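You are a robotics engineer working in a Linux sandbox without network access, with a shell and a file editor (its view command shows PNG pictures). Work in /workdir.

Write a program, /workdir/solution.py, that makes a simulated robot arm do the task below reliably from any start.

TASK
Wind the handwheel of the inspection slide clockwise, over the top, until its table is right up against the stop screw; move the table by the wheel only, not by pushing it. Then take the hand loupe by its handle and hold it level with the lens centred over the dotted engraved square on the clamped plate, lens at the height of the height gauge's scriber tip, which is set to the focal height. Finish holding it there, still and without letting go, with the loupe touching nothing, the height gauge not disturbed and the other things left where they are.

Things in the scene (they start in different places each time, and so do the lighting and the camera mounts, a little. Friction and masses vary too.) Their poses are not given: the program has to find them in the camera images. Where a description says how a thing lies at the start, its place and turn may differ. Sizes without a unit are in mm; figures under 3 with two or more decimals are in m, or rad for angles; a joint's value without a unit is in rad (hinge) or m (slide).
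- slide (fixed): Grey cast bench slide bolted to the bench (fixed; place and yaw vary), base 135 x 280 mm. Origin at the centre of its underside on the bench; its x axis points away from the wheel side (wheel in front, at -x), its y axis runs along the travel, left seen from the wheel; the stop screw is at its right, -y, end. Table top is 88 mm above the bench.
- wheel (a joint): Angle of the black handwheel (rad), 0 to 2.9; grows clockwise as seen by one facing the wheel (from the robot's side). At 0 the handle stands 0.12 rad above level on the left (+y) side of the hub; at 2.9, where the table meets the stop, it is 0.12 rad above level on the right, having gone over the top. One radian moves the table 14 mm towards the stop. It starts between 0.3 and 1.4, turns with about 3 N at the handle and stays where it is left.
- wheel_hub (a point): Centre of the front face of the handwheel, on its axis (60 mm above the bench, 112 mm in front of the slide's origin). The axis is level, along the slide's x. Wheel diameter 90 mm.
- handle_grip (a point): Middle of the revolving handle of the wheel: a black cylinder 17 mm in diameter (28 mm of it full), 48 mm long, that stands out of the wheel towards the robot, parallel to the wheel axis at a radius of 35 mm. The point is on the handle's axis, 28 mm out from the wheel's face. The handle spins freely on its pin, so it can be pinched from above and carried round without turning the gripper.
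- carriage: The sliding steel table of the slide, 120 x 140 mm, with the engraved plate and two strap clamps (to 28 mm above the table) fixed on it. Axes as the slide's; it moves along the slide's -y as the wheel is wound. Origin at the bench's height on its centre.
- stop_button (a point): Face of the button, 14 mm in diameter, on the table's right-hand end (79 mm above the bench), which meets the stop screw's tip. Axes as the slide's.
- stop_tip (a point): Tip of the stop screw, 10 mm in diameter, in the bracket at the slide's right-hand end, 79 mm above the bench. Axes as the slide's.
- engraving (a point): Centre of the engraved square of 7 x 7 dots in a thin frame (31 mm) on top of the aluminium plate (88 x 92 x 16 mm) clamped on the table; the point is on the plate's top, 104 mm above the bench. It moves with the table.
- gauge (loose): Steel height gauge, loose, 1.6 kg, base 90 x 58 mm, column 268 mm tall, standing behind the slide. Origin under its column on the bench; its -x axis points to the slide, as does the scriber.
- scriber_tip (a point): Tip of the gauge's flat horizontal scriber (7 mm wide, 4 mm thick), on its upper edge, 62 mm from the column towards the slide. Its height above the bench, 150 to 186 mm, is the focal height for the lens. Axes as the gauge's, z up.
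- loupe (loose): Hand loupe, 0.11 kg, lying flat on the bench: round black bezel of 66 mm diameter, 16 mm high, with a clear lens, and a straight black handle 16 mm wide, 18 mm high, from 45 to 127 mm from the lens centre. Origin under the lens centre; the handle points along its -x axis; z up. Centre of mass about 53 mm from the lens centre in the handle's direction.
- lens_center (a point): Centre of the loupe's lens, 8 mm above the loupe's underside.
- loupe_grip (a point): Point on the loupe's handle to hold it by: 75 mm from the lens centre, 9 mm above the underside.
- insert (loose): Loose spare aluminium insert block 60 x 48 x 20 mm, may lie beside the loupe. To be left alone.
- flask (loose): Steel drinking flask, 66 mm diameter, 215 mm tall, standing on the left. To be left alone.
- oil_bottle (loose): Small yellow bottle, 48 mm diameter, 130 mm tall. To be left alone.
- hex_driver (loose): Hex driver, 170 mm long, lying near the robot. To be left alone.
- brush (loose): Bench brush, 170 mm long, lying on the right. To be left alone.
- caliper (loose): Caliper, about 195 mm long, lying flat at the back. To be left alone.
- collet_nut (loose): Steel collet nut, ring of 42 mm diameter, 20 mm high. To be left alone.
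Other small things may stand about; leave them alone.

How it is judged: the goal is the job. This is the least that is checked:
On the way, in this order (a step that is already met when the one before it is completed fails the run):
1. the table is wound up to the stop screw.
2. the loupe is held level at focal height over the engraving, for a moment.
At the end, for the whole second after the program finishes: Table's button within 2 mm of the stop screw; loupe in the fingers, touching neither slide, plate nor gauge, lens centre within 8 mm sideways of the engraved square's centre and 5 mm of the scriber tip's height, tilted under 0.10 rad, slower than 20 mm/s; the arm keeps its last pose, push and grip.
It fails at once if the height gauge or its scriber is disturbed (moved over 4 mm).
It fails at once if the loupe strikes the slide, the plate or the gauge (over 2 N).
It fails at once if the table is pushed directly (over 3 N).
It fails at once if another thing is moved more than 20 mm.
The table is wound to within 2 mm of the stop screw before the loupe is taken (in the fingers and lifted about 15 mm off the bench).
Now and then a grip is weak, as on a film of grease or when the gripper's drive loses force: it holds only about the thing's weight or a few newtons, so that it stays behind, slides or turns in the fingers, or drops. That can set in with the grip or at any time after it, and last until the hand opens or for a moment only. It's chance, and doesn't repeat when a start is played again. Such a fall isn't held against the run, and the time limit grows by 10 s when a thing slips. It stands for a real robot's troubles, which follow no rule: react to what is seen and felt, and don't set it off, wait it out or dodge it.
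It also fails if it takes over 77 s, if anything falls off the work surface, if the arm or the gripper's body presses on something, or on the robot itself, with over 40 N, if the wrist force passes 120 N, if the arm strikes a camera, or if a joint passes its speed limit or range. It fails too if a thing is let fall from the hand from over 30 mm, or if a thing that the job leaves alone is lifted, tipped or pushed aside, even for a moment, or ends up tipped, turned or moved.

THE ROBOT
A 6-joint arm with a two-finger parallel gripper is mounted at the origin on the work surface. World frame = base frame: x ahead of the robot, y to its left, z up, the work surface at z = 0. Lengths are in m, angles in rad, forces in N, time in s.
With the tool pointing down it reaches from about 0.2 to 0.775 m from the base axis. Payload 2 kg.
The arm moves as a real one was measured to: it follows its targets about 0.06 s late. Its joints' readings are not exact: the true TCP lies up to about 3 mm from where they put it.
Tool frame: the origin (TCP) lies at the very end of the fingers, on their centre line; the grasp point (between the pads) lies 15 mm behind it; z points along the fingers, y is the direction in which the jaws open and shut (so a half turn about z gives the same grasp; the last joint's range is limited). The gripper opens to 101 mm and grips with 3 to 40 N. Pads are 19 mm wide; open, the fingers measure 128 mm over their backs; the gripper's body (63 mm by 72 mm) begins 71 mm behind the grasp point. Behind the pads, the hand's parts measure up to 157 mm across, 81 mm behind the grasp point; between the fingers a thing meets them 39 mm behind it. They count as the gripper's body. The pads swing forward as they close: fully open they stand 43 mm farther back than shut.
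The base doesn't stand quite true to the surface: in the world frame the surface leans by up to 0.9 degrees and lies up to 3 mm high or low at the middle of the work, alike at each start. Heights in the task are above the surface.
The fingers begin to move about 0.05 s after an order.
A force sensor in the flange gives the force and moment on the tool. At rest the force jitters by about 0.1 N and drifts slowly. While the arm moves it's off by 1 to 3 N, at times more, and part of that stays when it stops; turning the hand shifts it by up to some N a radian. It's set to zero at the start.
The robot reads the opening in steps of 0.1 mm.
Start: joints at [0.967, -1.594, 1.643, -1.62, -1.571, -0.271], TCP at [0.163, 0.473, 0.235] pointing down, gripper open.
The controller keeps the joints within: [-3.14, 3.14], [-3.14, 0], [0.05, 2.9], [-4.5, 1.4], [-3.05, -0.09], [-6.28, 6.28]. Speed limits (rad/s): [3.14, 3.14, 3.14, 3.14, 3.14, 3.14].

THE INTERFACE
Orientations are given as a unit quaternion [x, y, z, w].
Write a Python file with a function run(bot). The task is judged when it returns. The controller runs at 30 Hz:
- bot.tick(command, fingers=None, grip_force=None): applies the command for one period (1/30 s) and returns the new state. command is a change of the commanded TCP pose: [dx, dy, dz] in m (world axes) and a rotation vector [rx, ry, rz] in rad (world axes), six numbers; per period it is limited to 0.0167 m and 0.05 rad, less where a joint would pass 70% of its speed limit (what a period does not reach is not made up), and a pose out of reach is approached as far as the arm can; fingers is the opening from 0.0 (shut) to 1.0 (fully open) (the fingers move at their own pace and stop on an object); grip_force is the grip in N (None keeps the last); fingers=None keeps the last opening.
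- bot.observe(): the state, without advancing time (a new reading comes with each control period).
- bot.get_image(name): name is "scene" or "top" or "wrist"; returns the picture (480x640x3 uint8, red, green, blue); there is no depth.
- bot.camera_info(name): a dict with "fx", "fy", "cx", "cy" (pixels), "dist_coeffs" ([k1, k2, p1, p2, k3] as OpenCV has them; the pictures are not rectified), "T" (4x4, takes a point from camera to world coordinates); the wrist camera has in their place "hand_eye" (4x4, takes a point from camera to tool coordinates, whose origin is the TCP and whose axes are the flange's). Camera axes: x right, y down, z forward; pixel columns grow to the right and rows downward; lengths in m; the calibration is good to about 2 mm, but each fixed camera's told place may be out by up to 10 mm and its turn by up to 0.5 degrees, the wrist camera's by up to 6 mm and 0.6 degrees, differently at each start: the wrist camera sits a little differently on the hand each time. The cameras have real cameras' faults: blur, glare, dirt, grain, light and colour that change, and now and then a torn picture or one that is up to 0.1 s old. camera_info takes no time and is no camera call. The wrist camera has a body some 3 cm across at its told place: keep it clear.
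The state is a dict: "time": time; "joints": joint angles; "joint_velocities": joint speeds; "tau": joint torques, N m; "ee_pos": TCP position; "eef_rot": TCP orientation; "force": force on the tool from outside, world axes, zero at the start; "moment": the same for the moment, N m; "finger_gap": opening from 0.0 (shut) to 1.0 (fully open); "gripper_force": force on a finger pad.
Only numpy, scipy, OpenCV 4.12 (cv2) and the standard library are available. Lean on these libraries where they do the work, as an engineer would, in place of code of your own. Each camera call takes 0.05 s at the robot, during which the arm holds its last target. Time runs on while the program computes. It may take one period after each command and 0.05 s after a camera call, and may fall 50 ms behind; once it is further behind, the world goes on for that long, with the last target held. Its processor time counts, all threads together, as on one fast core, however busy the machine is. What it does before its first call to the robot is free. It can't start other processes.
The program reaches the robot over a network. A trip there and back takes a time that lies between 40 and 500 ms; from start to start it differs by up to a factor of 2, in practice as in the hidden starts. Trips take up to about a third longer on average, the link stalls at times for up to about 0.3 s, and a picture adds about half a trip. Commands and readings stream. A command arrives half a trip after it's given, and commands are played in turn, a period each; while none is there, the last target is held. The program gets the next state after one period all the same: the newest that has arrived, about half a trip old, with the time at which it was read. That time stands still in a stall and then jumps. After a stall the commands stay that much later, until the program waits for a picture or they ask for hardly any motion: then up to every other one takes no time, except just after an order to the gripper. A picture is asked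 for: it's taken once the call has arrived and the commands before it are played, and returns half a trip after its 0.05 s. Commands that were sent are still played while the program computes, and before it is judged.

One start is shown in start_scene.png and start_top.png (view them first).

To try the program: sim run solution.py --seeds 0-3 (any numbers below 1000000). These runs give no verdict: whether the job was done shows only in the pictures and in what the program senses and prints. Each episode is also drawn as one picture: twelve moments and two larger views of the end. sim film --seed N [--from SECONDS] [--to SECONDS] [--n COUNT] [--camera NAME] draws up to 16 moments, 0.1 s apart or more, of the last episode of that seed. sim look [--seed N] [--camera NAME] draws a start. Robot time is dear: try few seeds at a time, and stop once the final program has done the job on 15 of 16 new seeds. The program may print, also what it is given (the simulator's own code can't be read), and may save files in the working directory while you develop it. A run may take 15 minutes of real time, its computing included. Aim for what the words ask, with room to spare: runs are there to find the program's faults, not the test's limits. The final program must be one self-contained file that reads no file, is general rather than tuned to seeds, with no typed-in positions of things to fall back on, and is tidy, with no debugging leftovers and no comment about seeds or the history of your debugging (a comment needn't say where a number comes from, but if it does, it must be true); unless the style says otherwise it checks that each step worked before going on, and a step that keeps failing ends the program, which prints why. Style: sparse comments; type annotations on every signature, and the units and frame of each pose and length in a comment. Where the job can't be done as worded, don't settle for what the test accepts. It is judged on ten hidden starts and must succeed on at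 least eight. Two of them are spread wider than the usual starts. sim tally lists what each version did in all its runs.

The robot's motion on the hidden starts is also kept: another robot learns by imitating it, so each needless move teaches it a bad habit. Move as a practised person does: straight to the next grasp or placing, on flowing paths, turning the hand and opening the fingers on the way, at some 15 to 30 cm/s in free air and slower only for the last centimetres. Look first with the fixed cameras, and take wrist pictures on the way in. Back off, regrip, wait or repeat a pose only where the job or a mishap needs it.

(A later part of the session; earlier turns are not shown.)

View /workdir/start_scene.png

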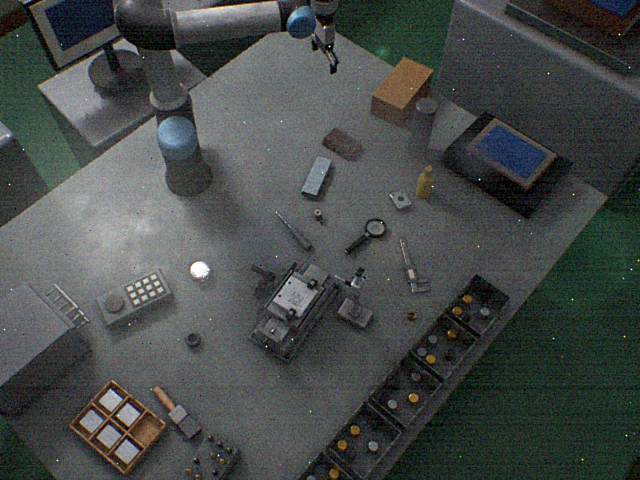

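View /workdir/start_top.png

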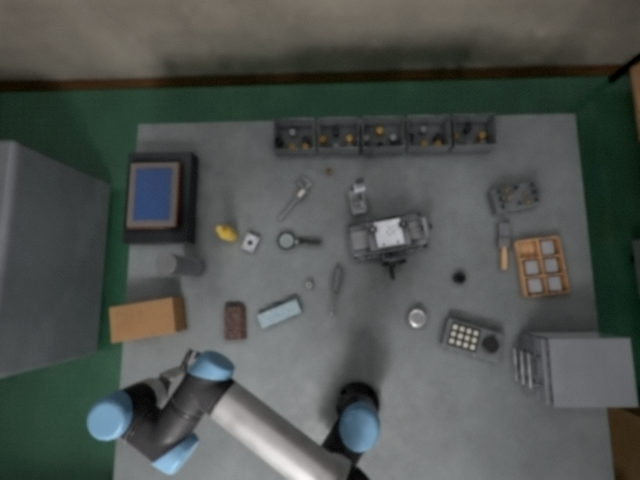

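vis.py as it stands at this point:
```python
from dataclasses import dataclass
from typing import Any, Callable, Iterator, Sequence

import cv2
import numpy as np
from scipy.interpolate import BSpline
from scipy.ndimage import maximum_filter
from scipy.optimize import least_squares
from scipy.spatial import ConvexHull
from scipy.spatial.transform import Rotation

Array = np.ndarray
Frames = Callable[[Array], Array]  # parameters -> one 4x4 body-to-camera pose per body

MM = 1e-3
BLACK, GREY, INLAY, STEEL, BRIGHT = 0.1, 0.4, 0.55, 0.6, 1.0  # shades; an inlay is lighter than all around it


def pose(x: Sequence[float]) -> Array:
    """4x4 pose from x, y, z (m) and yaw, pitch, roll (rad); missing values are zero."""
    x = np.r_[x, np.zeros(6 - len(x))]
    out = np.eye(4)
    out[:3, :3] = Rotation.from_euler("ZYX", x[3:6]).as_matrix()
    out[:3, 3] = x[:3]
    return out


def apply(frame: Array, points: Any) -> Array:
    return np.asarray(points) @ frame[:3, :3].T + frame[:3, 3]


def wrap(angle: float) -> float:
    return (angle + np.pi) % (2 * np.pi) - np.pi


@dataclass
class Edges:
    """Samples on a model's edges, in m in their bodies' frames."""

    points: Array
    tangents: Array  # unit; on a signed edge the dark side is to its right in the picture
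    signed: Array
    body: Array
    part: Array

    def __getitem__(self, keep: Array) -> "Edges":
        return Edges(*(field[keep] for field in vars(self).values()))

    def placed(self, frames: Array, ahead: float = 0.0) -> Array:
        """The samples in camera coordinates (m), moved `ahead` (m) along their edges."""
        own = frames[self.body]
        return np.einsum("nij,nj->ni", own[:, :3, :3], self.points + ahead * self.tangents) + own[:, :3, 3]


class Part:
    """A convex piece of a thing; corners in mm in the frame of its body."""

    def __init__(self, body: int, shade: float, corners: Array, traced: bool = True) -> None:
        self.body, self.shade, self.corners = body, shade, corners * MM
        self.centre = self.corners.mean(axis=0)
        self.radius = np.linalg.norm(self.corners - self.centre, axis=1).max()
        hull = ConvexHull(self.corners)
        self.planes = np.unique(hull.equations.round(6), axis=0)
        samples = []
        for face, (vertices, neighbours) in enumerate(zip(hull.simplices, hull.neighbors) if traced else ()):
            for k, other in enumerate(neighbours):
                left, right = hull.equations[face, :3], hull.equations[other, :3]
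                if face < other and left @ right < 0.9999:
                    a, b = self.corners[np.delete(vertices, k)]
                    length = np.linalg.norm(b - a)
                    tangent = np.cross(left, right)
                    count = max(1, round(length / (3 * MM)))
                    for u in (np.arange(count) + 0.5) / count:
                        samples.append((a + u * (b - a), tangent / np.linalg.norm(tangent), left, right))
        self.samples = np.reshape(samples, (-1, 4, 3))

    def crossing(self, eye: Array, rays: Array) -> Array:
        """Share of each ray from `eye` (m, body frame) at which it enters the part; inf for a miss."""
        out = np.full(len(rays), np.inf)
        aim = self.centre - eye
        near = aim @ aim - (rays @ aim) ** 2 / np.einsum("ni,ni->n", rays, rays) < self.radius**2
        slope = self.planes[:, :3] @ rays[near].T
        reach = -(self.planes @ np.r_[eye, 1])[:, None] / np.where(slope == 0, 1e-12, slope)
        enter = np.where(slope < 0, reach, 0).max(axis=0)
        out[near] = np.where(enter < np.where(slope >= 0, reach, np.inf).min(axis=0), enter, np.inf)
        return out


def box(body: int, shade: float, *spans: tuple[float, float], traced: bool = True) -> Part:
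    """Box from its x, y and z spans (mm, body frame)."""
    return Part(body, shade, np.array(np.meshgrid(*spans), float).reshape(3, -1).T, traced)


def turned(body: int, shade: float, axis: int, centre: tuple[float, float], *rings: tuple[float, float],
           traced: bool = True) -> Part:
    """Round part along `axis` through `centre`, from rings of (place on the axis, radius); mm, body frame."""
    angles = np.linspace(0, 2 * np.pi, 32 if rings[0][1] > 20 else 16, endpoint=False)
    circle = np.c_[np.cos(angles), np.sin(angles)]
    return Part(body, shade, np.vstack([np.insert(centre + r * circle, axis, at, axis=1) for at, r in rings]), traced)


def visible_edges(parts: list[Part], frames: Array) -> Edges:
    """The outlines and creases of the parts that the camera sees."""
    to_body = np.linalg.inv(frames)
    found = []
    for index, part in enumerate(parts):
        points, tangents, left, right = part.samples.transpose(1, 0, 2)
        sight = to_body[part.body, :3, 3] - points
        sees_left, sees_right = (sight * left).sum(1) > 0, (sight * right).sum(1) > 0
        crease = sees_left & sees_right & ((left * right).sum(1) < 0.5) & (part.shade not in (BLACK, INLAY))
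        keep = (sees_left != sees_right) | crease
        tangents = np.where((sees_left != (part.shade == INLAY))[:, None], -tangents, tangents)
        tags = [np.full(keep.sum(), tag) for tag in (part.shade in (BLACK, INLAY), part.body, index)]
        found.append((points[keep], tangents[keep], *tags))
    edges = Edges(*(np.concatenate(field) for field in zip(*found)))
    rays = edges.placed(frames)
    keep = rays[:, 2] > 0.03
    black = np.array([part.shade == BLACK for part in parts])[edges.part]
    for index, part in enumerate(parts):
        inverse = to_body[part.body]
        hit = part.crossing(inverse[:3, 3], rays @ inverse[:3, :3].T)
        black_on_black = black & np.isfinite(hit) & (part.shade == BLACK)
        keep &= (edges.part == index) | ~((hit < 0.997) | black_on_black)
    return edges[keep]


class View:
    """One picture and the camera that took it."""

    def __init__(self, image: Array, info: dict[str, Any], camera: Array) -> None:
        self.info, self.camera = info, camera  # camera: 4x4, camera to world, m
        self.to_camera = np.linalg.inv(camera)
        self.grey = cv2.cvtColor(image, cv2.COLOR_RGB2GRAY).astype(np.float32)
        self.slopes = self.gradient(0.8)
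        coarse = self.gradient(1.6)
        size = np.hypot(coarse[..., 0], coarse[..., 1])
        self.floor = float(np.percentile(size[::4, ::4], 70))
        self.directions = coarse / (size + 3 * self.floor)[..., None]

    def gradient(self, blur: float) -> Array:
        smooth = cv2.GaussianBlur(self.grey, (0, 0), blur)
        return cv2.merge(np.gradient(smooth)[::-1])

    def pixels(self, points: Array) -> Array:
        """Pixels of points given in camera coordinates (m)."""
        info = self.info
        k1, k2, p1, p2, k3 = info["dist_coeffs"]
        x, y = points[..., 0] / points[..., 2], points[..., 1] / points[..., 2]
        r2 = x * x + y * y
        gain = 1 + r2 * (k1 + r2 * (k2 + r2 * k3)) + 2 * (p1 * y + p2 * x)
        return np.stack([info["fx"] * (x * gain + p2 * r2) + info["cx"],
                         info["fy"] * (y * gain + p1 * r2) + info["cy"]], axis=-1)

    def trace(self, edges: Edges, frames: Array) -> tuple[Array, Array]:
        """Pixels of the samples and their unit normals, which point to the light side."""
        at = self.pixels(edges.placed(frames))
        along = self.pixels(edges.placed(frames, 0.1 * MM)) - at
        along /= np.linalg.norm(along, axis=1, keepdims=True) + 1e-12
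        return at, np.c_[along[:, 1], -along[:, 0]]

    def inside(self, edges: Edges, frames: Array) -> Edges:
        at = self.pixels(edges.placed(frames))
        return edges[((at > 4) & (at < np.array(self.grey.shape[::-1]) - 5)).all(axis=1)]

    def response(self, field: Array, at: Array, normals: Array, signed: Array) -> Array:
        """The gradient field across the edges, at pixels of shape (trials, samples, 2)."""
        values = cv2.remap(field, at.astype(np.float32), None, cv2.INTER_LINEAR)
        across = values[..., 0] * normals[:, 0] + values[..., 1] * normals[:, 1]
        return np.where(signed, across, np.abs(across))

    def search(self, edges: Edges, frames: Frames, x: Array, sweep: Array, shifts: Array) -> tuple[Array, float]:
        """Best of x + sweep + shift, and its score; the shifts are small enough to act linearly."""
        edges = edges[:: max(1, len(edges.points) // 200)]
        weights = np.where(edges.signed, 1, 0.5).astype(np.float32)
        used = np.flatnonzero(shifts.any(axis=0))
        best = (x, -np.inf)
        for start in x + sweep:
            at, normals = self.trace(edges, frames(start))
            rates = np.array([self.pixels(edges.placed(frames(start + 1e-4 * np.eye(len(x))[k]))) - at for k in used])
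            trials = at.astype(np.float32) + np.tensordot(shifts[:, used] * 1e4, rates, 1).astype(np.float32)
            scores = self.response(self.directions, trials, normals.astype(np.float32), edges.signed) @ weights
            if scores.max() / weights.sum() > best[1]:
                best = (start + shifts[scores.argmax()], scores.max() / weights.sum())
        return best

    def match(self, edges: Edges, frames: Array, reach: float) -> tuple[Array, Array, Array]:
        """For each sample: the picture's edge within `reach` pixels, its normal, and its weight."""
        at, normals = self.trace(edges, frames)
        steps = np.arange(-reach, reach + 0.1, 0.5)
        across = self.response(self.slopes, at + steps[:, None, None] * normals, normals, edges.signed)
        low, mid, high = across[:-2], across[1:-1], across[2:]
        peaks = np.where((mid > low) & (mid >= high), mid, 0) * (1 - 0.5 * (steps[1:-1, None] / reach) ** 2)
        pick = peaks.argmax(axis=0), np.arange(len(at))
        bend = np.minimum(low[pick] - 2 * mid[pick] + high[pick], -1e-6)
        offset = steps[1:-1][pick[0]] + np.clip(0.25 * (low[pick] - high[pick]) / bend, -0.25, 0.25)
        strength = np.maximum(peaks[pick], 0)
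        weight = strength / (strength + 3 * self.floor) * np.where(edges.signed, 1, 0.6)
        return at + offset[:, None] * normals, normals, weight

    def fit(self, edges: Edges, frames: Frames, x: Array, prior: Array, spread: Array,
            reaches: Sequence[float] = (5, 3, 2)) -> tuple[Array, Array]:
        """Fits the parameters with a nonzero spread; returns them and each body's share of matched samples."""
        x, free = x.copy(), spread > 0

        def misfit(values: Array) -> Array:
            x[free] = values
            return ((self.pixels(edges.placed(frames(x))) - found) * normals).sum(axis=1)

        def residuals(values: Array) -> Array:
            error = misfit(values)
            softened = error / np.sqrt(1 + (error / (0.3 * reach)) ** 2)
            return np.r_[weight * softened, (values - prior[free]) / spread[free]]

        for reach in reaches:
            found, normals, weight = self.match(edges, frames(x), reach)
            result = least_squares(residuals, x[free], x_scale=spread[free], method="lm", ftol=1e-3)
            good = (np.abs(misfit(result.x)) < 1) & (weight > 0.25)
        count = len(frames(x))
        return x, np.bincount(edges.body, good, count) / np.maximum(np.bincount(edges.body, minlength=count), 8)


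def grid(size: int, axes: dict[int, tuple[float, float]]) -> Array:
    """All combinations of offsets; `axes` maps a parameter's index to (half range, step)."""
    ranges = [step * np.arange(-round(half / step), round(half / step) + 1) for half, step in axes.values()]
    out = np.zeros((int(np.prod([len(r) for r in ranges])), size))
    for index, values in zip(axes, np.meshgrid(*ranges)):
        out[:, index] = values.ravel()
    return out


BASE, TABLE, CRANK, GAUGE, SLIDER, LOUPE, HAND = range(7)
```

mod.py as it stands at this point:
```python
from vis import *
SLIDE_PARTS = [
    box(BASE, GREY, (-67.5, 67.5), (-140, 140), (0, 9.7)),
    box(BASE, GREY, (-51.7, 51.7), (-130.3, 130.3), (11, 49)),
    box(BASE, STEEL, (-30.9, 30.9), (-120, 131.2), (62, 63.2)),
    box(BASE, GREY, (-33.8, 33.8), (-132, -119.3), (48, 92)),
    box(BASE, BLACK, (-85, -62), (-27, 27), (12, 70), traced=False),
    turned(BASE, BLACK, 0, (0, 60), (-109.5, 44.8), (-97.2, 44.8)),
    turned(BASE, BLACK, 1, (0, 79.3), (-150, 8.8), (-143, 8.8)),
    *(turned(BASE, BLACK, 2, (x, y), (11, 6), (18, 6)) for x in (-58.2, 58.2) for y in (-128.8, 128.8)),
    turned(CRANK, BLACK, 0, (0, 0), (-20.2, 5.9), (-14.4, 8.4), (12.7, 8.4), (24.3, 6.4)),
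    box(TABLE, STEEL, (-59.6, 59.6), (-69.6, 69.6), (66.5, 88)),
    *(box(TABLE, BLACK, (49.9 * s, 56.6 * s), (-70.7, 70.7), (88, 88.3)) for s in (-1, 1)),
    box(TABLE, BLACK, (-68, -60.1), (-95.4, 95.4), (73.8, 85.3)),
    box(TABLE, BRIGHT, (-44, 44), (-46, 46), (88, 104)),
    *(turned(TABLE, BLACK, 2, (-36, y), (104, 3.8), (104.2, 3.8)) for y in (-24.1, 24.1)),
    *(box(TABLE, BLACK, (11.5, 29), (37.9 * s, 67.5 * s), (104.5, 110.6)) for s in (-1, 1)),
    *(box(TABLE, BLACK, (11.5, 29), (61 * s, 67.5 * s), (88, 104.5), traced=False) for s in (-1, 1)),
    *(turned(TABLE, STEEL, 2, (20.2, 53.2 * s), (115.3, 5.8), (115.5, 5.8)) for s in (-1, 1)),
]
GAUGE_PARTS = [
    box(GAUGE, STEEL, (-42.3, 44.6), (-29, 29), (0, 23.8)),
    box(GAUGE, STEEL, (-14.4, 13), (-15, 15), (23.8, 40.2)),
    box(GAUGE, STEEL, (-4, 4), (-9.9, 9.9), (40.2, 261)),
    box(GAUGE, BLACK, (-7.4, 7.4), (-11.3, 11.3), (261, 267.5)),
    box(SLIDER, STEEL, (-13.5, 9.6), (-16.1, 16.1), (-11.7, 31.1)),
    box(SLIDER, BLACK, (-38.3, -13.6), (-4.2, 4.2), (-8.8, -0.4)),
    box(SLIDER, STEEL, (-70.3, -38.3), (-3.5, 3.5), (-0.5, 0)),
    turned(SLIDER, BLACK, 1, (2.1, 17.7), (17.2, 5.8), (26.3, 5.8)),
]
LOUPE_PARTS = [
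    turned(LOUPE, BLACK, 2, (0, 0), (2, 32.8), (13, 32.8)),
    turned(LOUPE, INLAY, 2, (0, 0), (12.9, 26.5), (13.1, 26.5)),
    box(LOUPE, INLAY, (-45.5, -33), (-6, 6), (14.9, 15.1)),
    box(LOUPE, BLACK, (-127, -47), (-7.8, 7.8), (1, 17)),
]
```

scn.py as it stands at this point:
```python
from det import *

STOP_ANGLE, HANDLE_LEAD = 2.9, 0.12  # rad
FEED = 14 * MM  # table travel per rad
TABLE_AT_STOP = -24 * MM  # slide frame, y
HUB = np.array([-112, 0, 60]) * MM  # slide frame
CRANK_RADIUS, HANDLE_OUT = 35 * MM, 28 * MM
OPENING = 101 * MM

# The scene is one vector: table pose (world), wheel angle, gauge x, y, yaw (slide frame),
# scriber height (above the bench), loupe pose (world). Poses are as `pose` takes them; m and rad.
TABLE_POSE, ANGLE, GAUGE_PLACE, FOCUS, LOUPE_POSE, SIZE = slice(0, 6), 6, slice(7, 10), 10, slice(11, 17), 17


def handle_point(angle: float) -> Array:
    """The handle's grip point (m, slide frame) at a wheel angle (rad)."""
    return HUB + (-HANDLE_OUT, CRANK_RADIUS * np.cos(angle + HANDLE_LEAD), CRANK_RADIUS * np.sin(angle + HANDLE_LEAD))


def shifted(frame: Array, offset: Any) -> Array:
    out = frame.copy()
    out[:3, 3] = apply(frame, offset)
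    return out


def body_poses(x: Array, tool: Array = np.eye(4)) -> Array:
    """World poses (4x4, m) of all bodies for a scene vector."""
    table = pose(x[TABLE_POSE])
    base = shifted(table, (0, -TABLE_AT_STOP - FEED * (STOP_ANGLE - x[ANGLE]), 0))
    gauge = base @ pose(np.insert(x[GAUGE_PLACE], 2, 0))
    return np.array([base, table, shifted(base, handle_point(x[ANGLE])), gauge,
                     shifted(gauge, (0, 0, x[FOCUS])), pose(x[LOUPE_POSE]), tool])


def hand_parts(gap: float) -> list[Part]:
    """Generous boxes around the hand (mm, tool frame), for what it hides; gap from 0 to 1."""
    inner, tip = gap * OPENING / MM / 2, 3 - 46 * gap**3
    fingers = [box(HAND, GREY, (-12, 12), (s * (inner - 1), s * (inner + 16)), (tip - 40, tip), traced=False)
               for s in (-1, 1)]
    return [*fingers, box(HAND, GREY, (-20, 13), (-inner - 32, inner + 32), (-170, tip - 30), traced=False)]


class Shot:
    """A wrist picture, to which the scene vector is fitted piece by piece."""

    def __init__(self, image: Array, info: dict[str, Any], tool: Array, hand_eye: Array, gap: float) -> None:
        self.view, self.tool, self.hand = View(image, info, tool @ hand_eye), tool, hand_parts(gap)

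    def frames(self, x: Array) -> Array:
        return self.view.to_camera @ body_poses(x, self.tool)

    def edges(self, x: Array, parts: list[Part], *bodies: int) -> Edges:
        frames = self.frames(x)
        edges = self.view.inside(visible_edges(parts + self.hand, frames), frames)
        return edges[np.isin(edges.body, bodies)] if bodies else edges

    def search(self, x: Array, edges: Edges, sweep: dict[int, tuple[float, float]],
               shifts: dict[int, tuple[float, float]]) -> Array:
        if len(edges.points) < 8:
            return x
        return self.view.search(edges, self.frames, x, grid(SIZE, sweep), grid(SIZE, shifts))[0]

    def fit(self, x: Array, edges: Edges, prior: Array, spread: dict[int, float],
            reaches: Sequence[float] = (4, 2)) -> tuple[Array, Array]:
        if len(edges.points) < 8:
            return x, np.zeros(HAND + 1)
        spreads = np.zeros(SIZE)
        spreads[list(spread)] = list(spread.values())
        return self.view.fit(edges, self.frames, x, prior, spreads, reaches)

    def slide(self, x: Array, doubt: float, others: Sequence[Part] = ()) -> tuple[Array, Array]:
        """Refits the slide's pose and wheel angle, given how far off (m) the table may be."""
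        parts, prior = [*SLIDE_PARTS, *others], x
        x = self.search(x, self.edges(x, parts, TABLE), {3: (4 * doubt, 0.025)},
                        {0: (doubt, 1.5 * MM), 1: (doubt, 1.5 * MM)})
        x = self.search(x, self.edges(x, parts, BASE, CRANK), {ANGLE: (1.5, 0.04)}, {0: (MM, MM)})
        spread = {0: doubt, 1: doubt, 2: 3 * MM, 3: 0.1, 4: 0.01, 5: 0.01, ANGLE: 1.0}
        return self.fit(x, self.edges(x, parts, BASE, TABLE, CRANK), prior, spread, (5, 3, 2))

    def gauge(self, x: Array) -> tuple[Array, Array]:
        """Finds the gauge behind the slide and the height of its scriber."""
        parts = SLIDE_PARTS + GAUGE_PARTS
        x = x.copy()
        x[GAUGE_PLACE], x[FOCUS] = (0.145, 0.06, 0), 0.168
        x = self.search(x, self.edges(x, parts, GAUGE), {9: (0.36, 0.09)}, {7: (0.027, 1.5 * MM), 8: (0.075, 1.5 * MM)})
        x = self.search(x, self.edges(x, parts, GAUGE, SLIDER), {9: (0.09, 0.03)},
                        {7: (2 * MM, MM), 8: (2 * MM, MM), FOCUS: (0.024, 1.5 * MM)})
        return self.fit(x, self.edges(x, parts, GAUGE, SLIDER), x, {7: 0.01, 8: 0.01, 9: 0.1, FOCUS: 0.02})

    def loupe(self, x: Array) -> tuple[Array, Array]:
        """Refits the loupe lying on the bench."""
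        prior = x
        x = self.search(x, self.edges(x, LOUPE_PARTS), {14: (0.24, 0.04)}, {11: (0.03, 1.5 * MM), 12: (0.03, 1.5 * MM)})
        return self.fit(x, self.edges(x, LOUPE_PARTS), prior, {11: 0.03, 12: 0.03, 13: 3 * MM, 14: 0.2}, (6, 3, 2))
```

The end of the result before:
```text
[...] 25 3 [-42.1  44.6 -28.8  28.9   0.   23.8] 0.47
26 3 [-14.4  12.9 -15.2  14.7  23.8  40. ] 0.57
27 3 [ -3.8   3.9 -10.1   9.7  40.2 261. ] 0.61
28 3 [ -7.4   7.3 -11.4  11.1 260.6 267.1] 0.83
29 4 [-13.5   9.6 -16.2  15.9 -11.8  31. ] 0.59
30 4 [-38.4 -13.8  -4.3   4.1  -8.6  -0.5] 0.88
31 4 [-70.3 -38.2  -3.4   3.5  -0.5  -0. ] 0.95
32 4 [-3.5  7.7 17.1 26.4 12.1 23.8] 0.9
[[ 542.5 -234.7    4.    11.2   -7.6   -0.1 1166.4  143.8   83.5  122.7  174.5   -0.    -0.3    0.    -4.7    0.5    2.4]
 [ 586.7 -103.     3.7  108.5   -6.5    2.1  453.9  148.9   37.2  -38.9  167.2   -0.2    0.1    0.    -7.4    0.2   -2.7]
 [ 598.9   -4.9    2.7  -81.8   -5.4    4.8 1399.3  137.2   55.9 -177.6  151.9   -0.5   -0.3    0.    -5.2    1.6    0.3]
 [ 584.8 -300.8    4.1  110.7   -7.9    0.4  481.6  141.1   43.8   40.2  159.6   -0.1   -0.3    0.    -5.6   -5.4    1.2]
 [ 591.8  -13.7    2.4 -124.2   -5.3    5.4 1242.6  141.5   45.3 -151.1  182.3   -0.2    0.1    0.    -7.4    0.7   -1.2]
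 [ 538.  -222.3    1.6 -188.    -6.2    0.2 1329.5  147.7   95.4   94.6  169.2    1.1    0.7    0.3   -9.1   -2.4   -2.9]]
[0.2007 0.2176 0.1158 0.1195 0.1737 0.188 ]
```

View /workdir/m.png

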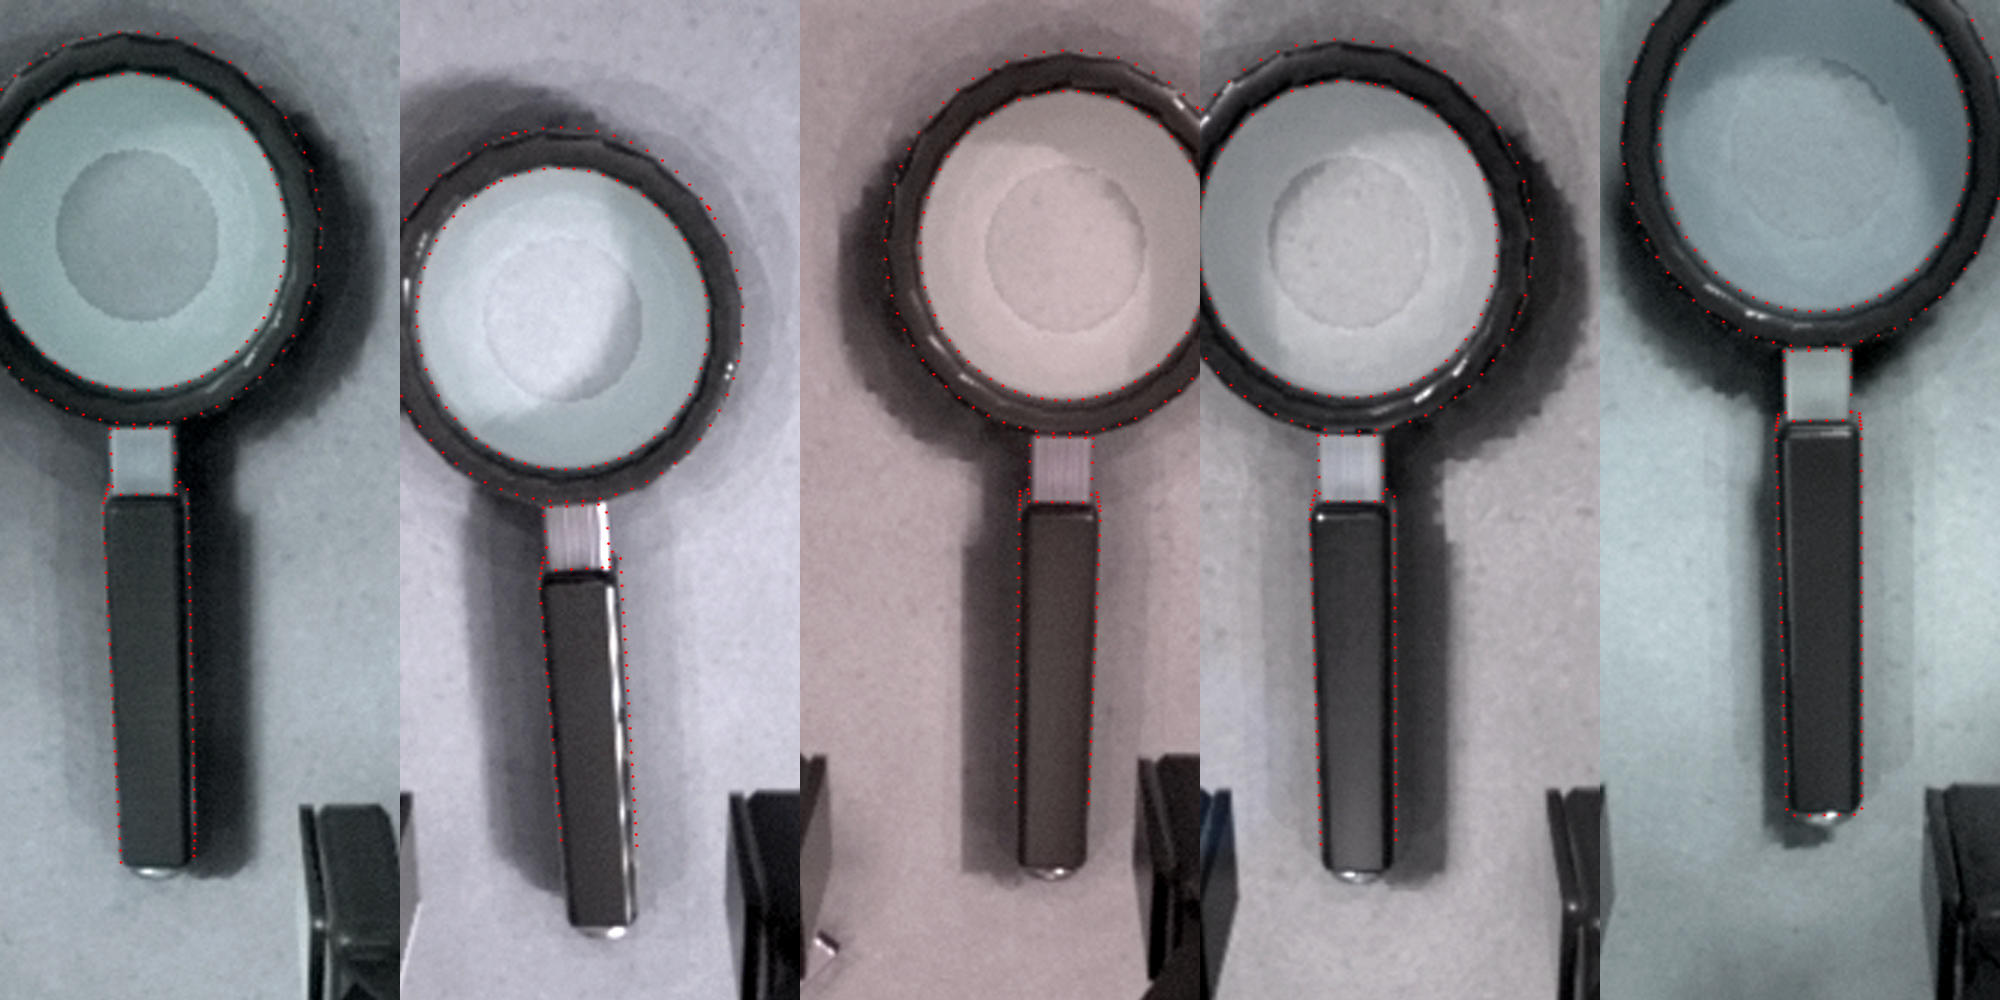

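```bash
cd /workdir; python3 - <<'E'
v=open('vis.py').read();m=open('mod.py').read();d=open('det.py').read();s=open('scn.py').read()
strip=lambda t:t.split('\n',1)[1]
t=v+strip(m)+strip(d)+strip(s)
t=t.replace("BASE, TABLE, CRANK, GAUGE, SLIDER, LOUPE, HAND = range(7)","BASE, TABLE, CRANK, GAUGE, CAP, SLIDER, LOUPE, HAND = range(8)")
t=t.replace("box(GAUGE, BLACK, (-7.4, 7.4), (-11.3, 11.3), (261, 267.5))","box(CAP, BLACK, (-7.4, 7.4), (-11.3, 11.3), (260.8, 267.3))")
t=t.replace("handle_point(x[ANGLE])), gauge,\n                     shifted(gauge, (0, 0, x[FOCUS])), pose(x[LOUPE_POSE]), tool])","handle_point(x[ANGLE])), gauge, gauge,\n                     shifted(gauge, (0, 0, x[FOCUS])), shifted(pose(x[LOUPE_POSE]), -LOUPE_GRIP), tool])")
t=t.replace("parts, GAUGE)","parts, GAUGE, CAP)").replace("parts, GAUGE, SLIDER)","parts, GAUGE, CAP, SLIDER)").replace("minlength=count), 8)","minlength=count), 15)")
t=t.replace("OPENING = 101 * MM\n","""ENGRAVING = np.array([6.2, -8.2, 0]) * MM  # table frame, at bench height
LOUPE_GRIP, LENS = np.array([-75, 0, 9]) * MM, np.array([0, 0, 8]) * MM  # loupe frame
OPENING = 101 * MM
""")
t+='''
    def held_loupe(self, x: Array) -> tuple[Array, Array]:
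        """Refits the loupe in the fingers, where it may have turned about its grip point or slid."""
        best = (x, -np.inf)
        for pitch in np.arange(-0.1, 1.6, 0.1):
            trial = x.copy()
            trial[15] = pitch
            edges = self.edges(trial, LOUPE_PARTS)
            if len(edges.points) >= 30:
                shifts = grid(SIZE, {11: (3 * MM, MM), 12: (3 * MM, MM), 13: (3 * MM, 3 * MM), 15: (0.04, 0.02)})
                found = self.view.search(edges, self.frames, trial, np.zeros((1, SIZE)), shifts)
                best = max(best, found, key=lambda item: item[1])
        spread = {11: 3 * MM, 12: 3 * MM, 13: MM, 14: 0.02, 15: 0.5, 16: 0.01}
        return self.fit(best[0], self.edges(best[0], LOUPE_PARTS), x, spread)


PERIOD = 1 / 30  # s
FAST, GENTLE, WINDING = 0.28, 0.05, 0.07  # m/s
ACCELERATION = 0.7  # m/s^2
PATH_WEIGHTS = np.array([1, 1, 1, 0.22])  # a turn of 1 rad takes as long as 0.22 m of travel
REACH = 0.74  # m from the base axis
CARRY_HEIGHT = 0.235  # m above the bench: even a loupe that swings down clears the slide
PAD_CENTRE, PAD_CENTRE_LOW = 15 * MM, 4 * MM  # fingertips below the grip point: wheel handle, loupe
FORCE_LIMIT = 30.0  # N
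TRIES = 4


class Failure(Exception):
    """A step that cannot be done."""


def curve(points: Sequence[Array]) -> Array:
    """Dense path from the first point to the last that rounds the corners at the others."""
    degree = min(2, len(points) - 1)
    knots = np.r_[np.zeros(degree), np.linspace(0, 1, len(points) - degree + 1), np.ones(degree)]
    return BSpline(knots, np.array(points), degree)(np.linspace(0, 1, 400))


def paced(path: Array, speed: float, end_speed: float) -> Array:
    """One point of the path per period, starting and ending smoothly; speeds in m/s."""
    lengths = np.linalg.norm(np.diff(path, axis=0) * PATH_WEIGHTS, axis=1) + 1e-9
    gone = np.cumsum(lengths) - lengths / 2
    left = lengths.sum() - gone
    speeds = np.minimum(np.sqrt(2 * ACCELERATION * np.minimum(gone, left)), np.minimum(speed, end_speed + 3 * left))
    times = np.r_[0, np.cumsum(lengths / speeds)]
    ticks = np.arange(-2, times[-1] / PERIOD + 4) * PERIOD
    return uniform_filter1d(np.array([np.interp(ticks, times, column) for column in path.T]).T, 5, 0, mode="nearest")


def waypoint(frame: Array, point: Any, yaw: float) -> Array:
    """Hand pose (x, y, z in m, yaw in rad; world) for a point given in `frame` (m)."""
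    return np.r_[apply(frame, point), yaw]


def raised(hand: Array, height: float) -> Array:
    return hand + (0, 0, height, 0)


class Arm:
    """The hand points down; its pose is the TCP's x, y, z (m) and the yaw (rad) of the tool's x, world frame."""

    def __init__(self, bot: Any) -> None:
        self.bot, self.state = bot, bot.observe()
        tool = self.tool()
        self.hand = np.r_[tool[:3, 3], np.arctan2(tool[1, 0], tool[0, 0])]
        self.fingers, self.force = 1.0, 20.0

    def tool(self) -> Array:
        """Measured tool pose (4x4, m, world)."""
        out = pose(self.state["ee_pos"])
        out[:3, :3] = Rotation.from_quat(self.state["eef_rot"]).as_matrix()
        return out

    def gap(self) -> float:
        """Distance between the pads (m)."""
        return self.state["finger_gap"] * OPENING

    def near_yaw(self, yaw: float) -> float:
        """The same heading (rad), reached by the shorter turn that the last joint allows."""
        yaw = self.hand[3] + wrap(yaw - self.hand[3])
        return yaw if abs(yaw) < 4.8 else wrap(yaw)

    def step(self, hand: Array) -> None:
        change = hand - self.hand
        self.state = self.bot.tick([*change[:3], 0, 0, change[3]], self.fingers, self.force)
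        self.hand = hand

    def wait(self, seconds: float) -> None:
        for _ in range(round(seconds / PERIOD)):
            self.step(self.hand)

    def follow(self, path: Array, speed: float, end_speed: float, holding: bool = False) -> bool:
        """Runs along a path; stops and returns False on a hard contact or when what it holds is gone."""
        calm = np.array(self.state["force"])
        for hand in paced(path, speed, end_speed):
            self.step(hand)
            if np.linalg.norm(self.state["force"] - calm) > FORCE_LIMIT or (holding and self.gap() < 8 * MM):
                return False
        return True

    def move(self, *points: Array, end_speed: float = FAST, holding: bool = False) -> bool:
        return self.follow(curve([self.hand, *points]), FAST, end_speed, holding)

    def travel(self, *points: Array) -> None:
        """Moves through free air."""
        if not self.move(*points):
            raise Failure("the hand met something on its way")

    def grip(self, width: float, force: float) -> bool:
        """Closes the fingers; True if they stop on something `width` (m) wide."""
        self.fingers, self.force = 0.0, force
        for _ in range(round(2 / PERIOD)):
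            before = self.gap()
            self.step(self.hand)
            if self.gap() < width + 3 * MM and abs(self.gap() - before) < 0.2 * MM and self.state["gripper_force"] > 1:
                break
        return abs(self.gap() - width) < 3 * MM

    def release(self, gap: float) -> None:
        self.fingers = gap / OPENING
        self.wait(0.2)

    def picture(self, name: str) -> Array:
        image = self.bot.get_image(name)
        self.state = self.bot.observe()
        return image


class Job:
    def __init__(self, bot: Any) -> None:
        self.arm = Arm(bot)
        self.cameras = {name: bot.camera_info(name) for name in ("top", "scene", "wrist")}
        self.hand_eye = np.array(self.cameras["wrist"]["hand_eye"])
        self.x = np.zeros(SIZE)
        self.x[ANGLE] = 0.85  # middle of the range in which the wheel starts

    def body(self, index: int) -> Array:
        return body_poses(self.x)[index]

    def fixed_views(self) -> list[View]:
        return [View(self.arm.picture(name), self.cameras[name], np.array(self.cameras[name]["T"]))
                for name in ("top", "scene")]

    def shot(self) -> Shot:
        """A wrist picture, taken once the arm is at rest."""
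        self.arm.wait(0.13)
        image = self.arm.picture("wrist")
        tool = self.arm.tool()
        self.arm.hand = np.r_[tool[:3, 3], self.arm.hand[3]]
        return Shot(image, self.cameras["wrist"], tool, self.hand_eye, self.arm.state["finger_gap"])

    def spot_slide(self, views: list[View]) -> bool:
        bodies = body_poses(np.eye(SIZE)[ANGLE] * self.x[ANGLE])
        (x, y, yaw), score = find_on_bench(views, SLIDE_PARTS, bodies, 0.085, (46, 42), np.arange(-0.8, 0.81, 0.08))
        self.x[TABLE_POSE] = x, y, 0, yaw, 0, 0
        return score > 0.3

    def spot_loupe(self, views: list[View]) -> bool:
        centre = 0.047  # m from the lens to the middle of the loupe's length
        bodies = np.tile(pose([centre]), (HAND + 1, 1, 1))
        (x, y, yaw), score = find_on_bench(views, LOUPE_PARTS, bodies, 0.012, (23, 23), np.arange(36) * np.pi / 18)
        self.x[LOUPE_POSE] = *apply(pose([x, y, 0, yaw]), LOUPE_GRIP + (centre, 0, 0)), yaw, 0, 0
        return score > 0.45

    def survey(self) -> None:
        """Finds the slide and the loupe with the fixed cameras and calibrates the wrist camera."""
        for _ in range(TRIES):
            views = self.fixed_views()
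            if self.spot_slide(views) and self.spot_loupe(views):
                break
        else:
            raise Failure("the fixed cameras do not show the slide and the loupe")
        for _ in range(TRIES):
            self.hand_eye, matched = calibrate_wrist(self.arm.picture("wrist"), self.cameras["wrist"])
            if matched > 0.55:
                return
        raise Failure("the wrist camera does not show the fingers")

    def measure(self) -> None:
        """Takes in the slide and the scriber's height from the slide's left, on the way to the wheel."""
        for x, y in ((0.05, 0.05), (0.05, 0.05), (0.08, 0.09), (0.07, 0.0)):  # m, slide frame
            hand = waypoint(self.body(BASE), (x, y, 0.29), self.x[3] + np.pi / 2)
            hand[:2] *= min(1, REACH / np.hypot(*hand[:2]))
            self.arm.travel(hand)
            shot = self.shot()
            scene, matched = shot.slide(self.x, 0.024)
            if matched[TABLE] > 0.55:
                self.x, matched = shot.gauge(scene)
                if min(matched[CAP], matched[SLIDER]) > 0.5 and 0.146 < self.x[FOCUS] < 0.19:
                    return
        raise Failure("cannot measure the slide and the scriber's height")

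    def see_slide(self) -> None:
        for _ in range(TRIES):
            scene, matched = self.shot().slide(self.x, 6 * MM)
            if matched[TABLE] > 0.4 and matched[BASE] > 0.3:
                self.x = scene
                return
        raise Failure("the wrist camera does not show the slide")

    def at_handle(self, angle: float) -> Array:
        """Hand pose (m, rad; world) that pinches the handle at a wheel angle (rad)."""
        return waypoint(self.body(BASE), handle_point(angle) - (0, 0, PAD_CENTRE), self.x[3])

    def wind(self) -> None:
        arm, clear = self.arm, []
        for _ in range(TRIES):
            arm.fingers = 40 * MM / OPENING
            arm.travel(*clear, raised(self.at_handle(self.x[ANGLE]), 0.06))
            self.see_slide()
            grasp = self.at_handle(self.x[ANGLE])
            if arm.move(raised(grasp, 0.03), grasp, end_speed=GENTLE) and arm.grip(17 * MM, 15):
                angles = np.linspace(self.x[ANGLE], STOP_ANGLE + 0.05, 200)
                arm.follow(np.array([self.at_handle(angle) for angle in angles]), WINDING, 0.02, holding=True)
            arm.release(40 * MM)
            self.see_slide()
            if FEED * (STOP_ANGLE - self.x[ANGLE]) < 0.8 * MM:
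                return
            print(f"The wheel stands at {self.x[ANGLE]:.2f} rad; taking the handle again.")
            clear = [np.r_[arm.hand[:2], self.at_handle(np.pi / 2)[2] + 0.07, arm.hand[3]]]
        raise Failure("the table does not reach the stop screw")

    def at_loupe(self) -> Array:
        """Hand pose (m, rad; world) that grips the lying loupe, with its lens under the wrist camera."""
        return np.r_[self.x[11:14] - (0, 0, PAD_CENTRE_LOW), self.arm.near_yaw(self.x[14])]

    def reach_loupe(self) -> bool:
        """Goes over the loupe and places it exactly."""
        arm = self.arm
        arm.fingers = 36 * MM / OPENING
        hover = raised(self.at_loupe(), 0.08)
        if np.linalg.norm((hover - arm.hand) * PATH_WEIGHTS) > 0.12:
            height = max(0.17, arm.hand[2])
            arm.travel(np.r_[arm.hand[:2], height, arm.hand[3]], np.r_[hover[:2], height, hover[3]], hover)
        else:
            arm.travel(np.r_[arm.hand[:2], hover[2], arm.hand[3]], hover)
        for _ in range(2):
            scene, matched = self.shot().loupe(self.x)
            if matched[LOUPE] > 0.45:
                self.x = scene
                return True
        return False

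    def see_held_loupe(self, shot: Shot) -> bool:
        """Refits the loupe in the hand; True if it is there and level."""
        self.x[LOUPE_POSE] = *(shot.tool[:3, 3] + (0, 0, PAD_CENTRE_LOW)), self.arm.hand[3], 0, 0
        self.x, matched = shot.held_loupe(self.x)
        return self.arm.gap() > 8 * MM and matched[LOUPE] > 0.4 and abs(self.x[15]) < 0.06

    def at_focus(self, yaw: float) -> Array:
        """Hand pose (m, rad; world) at a yaw (rad) that puts the held lens over the engraving at focal height."""
        lens = apply(self.body(LOUPE), LENS) - self.arm.hand[:3]
        target = apply(self.body(TABLE), ENGRAVING + (0, 0, self.x[FOCUS]))
        return np.r_[target - apply(pose([0, 0, 0, yaw - self.arm.hand[3]]), lens), yaw]

    def lane(self, start: Array, end: Array) -> list[Array]:
        """Waypoints at carrying height between two hand poses (m, rad; world), wide of the gauge."""
        base = self.body(BASE)
        middle = apply(np.linalg.inv(base), (start[:3] + end[:3]) / 2)
        middle = waypoint(base, (min(middle[0], -0.075), middle[1], CARRY_HEIGHT), (start[3] + end[3]) / 2)
        return [np.r_[start[:2], middle[2], start[3]], middle, np.r_[end[:2], middle[2], end[3]]]

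    def present(self) -> bool:
        """Carries the lifted loupe to the focal point; False if it shifts in the fingers."""
        arm = self.arm
        heading = wrap(arm.hand[3] - self.x[3])
        yaw = arm.hand[3] - heading + np.clip(heading, -1, 1)
        if not arm.move(*self.lane(arm.hand, self.at_focus(yaw)), holding=True):
            return False
        for _ in range(TRIES + 1):
            shot = self.shot()
            if not self.see_held_loupe(shot):
                return False
            scene, matched = shot.slide(self.x, 6 * MM, LOUPE_PARTS)
            if matched[TABLE] < 0.4:
                continue
            self.x = scene
            goal = self.at_focus(yaw)
            error = goal - arm.hand
            if np.hypot(*error[:2]) < 3 * MM and abs(error[2]) < 1.5 * MM:
                return True
            if not arm.move(goal, end_speed=GENTLE, holding=True):
                return False
        raise Failure("cannot settle the lens over the engraving")

    def put_down(self, grasp: Array) -> None:
        """Lays a loupe that has turned in the fingers back where it was taken (hand pose: m, rad; world)."""
        arm = self.arm
        rim = 0.108  # m from the grip point to the far side of the bezel
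        ahead = np.array([np.cos(grasp[3]), np.sin(grasp[3]), 0, 0])
        pitches = np.linspace(np.clip(self.x[15] + 0.2, 0.2, 1.3), 0, 4)
        rocking = [raised(grasp + rim * (1 - np.cos(p)) * ahead, rim * np.sin(p) + MM) for p in pitches]
        approach = []
        if np.hypot(*(arm.hand - grasp)[:2]) > 0.05:
            approach = self.lane(arm.hand, rocking[0])
        arm.move(*approach, *rocking, end_speed=GENTLE, holding=True)

    def hold_loupe(self) -> None:
        arm = self.arm
        for _ in range(TRIES + 1):
            if not self.reach_loupe():
                print("The loupe is not where it was expected; looking for it.")
                self.spot_loupe(self.fixed_views())
                continue
            lying, grasp = self.x[LOUPE_POSE].copy(), self.at_loupe()
            if arm.move(raised(grasp, 0.04), grasp, end_speed=GENTLE) and arm.grip(16 * MM, 35):
                if (arm.move(raised(grasp, 0.025), holding=True) and self.see_held_loupe(self.shot())
                        and self.present()):
                    return
                print("The loupe slipped in the fingers; taking it again.")
                if arm.gap() > 8 * MM:
                    self.put_down(grasp)
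            arm.release(36 * MM)
            self.x[LOUPE_POSE] = lying
            if np.hypot(*(arm.hand - grasp)[:2]) > 0.03:
                self.spot_loupe(self.fixed_views())
        raise Failure("cannot take and hold the loupe")


def run(bot: Any) -> None:
    job = Job(bot)
    try:
        job.survey()
        job.measure()
        job.wind()
        job.hold_loupe()
    except Failure as failure:
        print(f"Stopped: {failure}.")
    else:
        print(f"Holding the lens over the engraving, {job.x[FOCUS] / MM:.1f} mm above the bench.")
'''
t=t.replace("from scipy.ndimage import maximum_filter","from scipy.ndimage import uniform_filter1d").replace(", Iterator","")
open('solution.py','w').write(t)
E
cat > dev.py <<'E'
import sys,zlib,pickle,time,os,traceback; sys.path.insert(0,'/workdir')
import numpy as np, solution as S
np.set_printoptions(precision=2,suppress=True,linewidth=200)
class P:
    def __init__(s,b): s.b=b;s.log=[];s.im=[];s.ev=[];s.hook=None
    def observe(s): return s.b.observe()
    def camera_info(s,n): return s.b.camera_info(n)
    def tick(s,c,f=None,g=None):
        if s.hook: c,f,g=s.hook(s,c,f,g)
        st=s.b.tick(c,f,g);s.log.append((np.array(c),f,g,st));return st
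    def get_image(s,n):
        im=s.b.get_image(n);s.im.append((n,im,s.b.observe()));return im
def spy(p,cls,name,fmt):
    o=getattr(cls,name);o=getattr(o,'orig',o)
    def w(self,*a,**k):
        r=o(self,*a,**k);p.ev.append((name,len(p.im)-1,a[0].copy() if isinstance(a[0],np.ndarray) else None,r));print(f"{p.b.observe()['time']:5.1f}",name,fmt(r));return r
    w.orig=o;setattr(cls,name,w)
def run(bot,hook=None,after=None):
    p=P(bot);p.hook=hook
    spy(p,S.Shot,'slide',lambda r:f"{(r[0][:7]*1e3).round(1)} {r[1][:3]}")
    spy(p,S.Shot,'gauge',lambda r:f"{(r[0][7:11]*1e3).round(1)} {r[1][3:6]}")
    for n in('loupe','held_loupe'): spy(p,S.Shot,n,lambda r:f"{(r[0][11:]*1e3).round(1)} {r[1][6]:.2f}")
    J=[];o=getattr(S.Job.__init__,'orig',S.Job.__init__)
    def init(self,b): o(self,b);J.append(self)
    init.orig=o;S.Job.__init__=init
    try:
        S.run(p)
        if after: after(p,J[0])
    except Exception: traceback.print_exc(file=sys.stdout)
    info={n:bot.camera_info(n) for n in('scene','top','wrist')}
    k='%08x'%zlib.crc32(np.array(info['top']['T']).tobytes());print('key',k)
    pickle.dump(dict(info=info,im=p.im,log=p.log,ev=p.ev,he=J[0].hand_eye,x=J[0].x),open(f'/workdir/d/r_{k}.pkl','wb'))
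E
sim run dev.py --seeds 0
```

```text
seed 0: ran (49.7 s, 1.95 s of it while the program computed)
  peaks (forces smoothed over 0.04 s; joint_speed as a share of its limit): {'wrist_N': 33.28, 'joint_speed': 0.43}
  printed:
      4.4 slide [ 535.4 -222.4    0.  -197.3    0.8    5.5 1328.8] [0.67 0.84 0.88]
      4.7 gauge [148.4  95.2  95.  169.4] [0.43 0.93 0.62]
      7.0 slide [ 537.2 -222.6    2.1 -196.    -7.7    6.6 1330.2] [0.66 0.95 0.83]
     10.2 slide [ 536.  -226.4    2.9 -193.2   -7.6    6.7 1556.9] [0.5  0.56 0.  ]
    The wheel stands at 1.56 rad; taking the handle again.
     11.6 slide [ 536.1 -229.8    2.6 -195.6   -9.7    7.2 1862.1] [0.62 0.62 0.07]
     15.1 slide [ 534.6 -234.5    2.9 -196.4   -7.7    8.1 2154.5] [0.56 0.58 0.13]
    The wheel stands at 2.15 rad; taking the handle again.
     16.3 slide [ 535.  -235.3    2.9 -195.2   -9.5    6.8 2254.6] [0.65 0.59 0.3 ]
     18.3 slide [ 533.4 -241.3    3.1 -194.9   -9.9   10.  2640.3] [0.6  0.52 0.  ]
    The wheel stands at 2.64 rad; taking the handle again.
     19.5 slide [ 533.2 -244.7    3.  -195.6   -9.9    6.9 2918.8] [0.67 0.91 0.95]
     21.8 slide [ 532.4 -244.1    2.3 -197.2   -6.4   17.4 2859. ] [0.53 0.72 0.27]
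     26.2 loupe [ 517.3  390.6    7.3 3436.5    0.     0. ] 0.80
     28.9 held_loupe [  517.2   390.6    32.3 -2843.5    28.6    -0.2] 0.61
     32.9 held_loupe [  507.9  -186.6   246.9 -1196.9   -50.9    -1.7] 0.59
     33.0 slide [ 534.9 -242.2    0.8 -196.9  -10.     9.9 2903. ] [0.78 0.87 0.86]
     34.4 held_loupe [  509.6  -182.4   167.  -1195.8    80.4     0.1] 0.53
    The loupe slipped in the fingers; taking it again.
     39.8 loupe [ 517.5  390.7    7.2 3434.1    0.     0. ] 0.79
     42.1 held_loupe [  517.4   390.7    32.1 -2846.4    24.      0. ] 0.60
     46.0 held_loupe [  509.9  -183.3   242.5 -1196.5   -54.6    -2.2] 0.56
     46.1 slide [ 534.7 -242.3    0.7 -196.8  -10.5    8.5 2908.7] [0.75 0.84 0.95]
     47.5 held_loupe [  509.6  -182.6   167.  -1190.4     8.      0.5] 0.51
     47.5 slide [ 534.  -243.3    1.3 -196.7  -13.1    4.9 2916.2] [0.77 0.69 0.79]
     48.3 held_loupe [  508.5  -183.3   172.2 -1193.1     7.7     0.6] 0.46
     48.4 slide [ 534.1 -243.3    1.3 -196.6  -13.4    5.1 2917.7] [0.75 0.69 0.86]
    Holding the lens over the engraving, 169.4 mm above the bench.
    key dc887156
seed 0 drawn, picture: /workdir/pics/film_28_0.png
1 run
```

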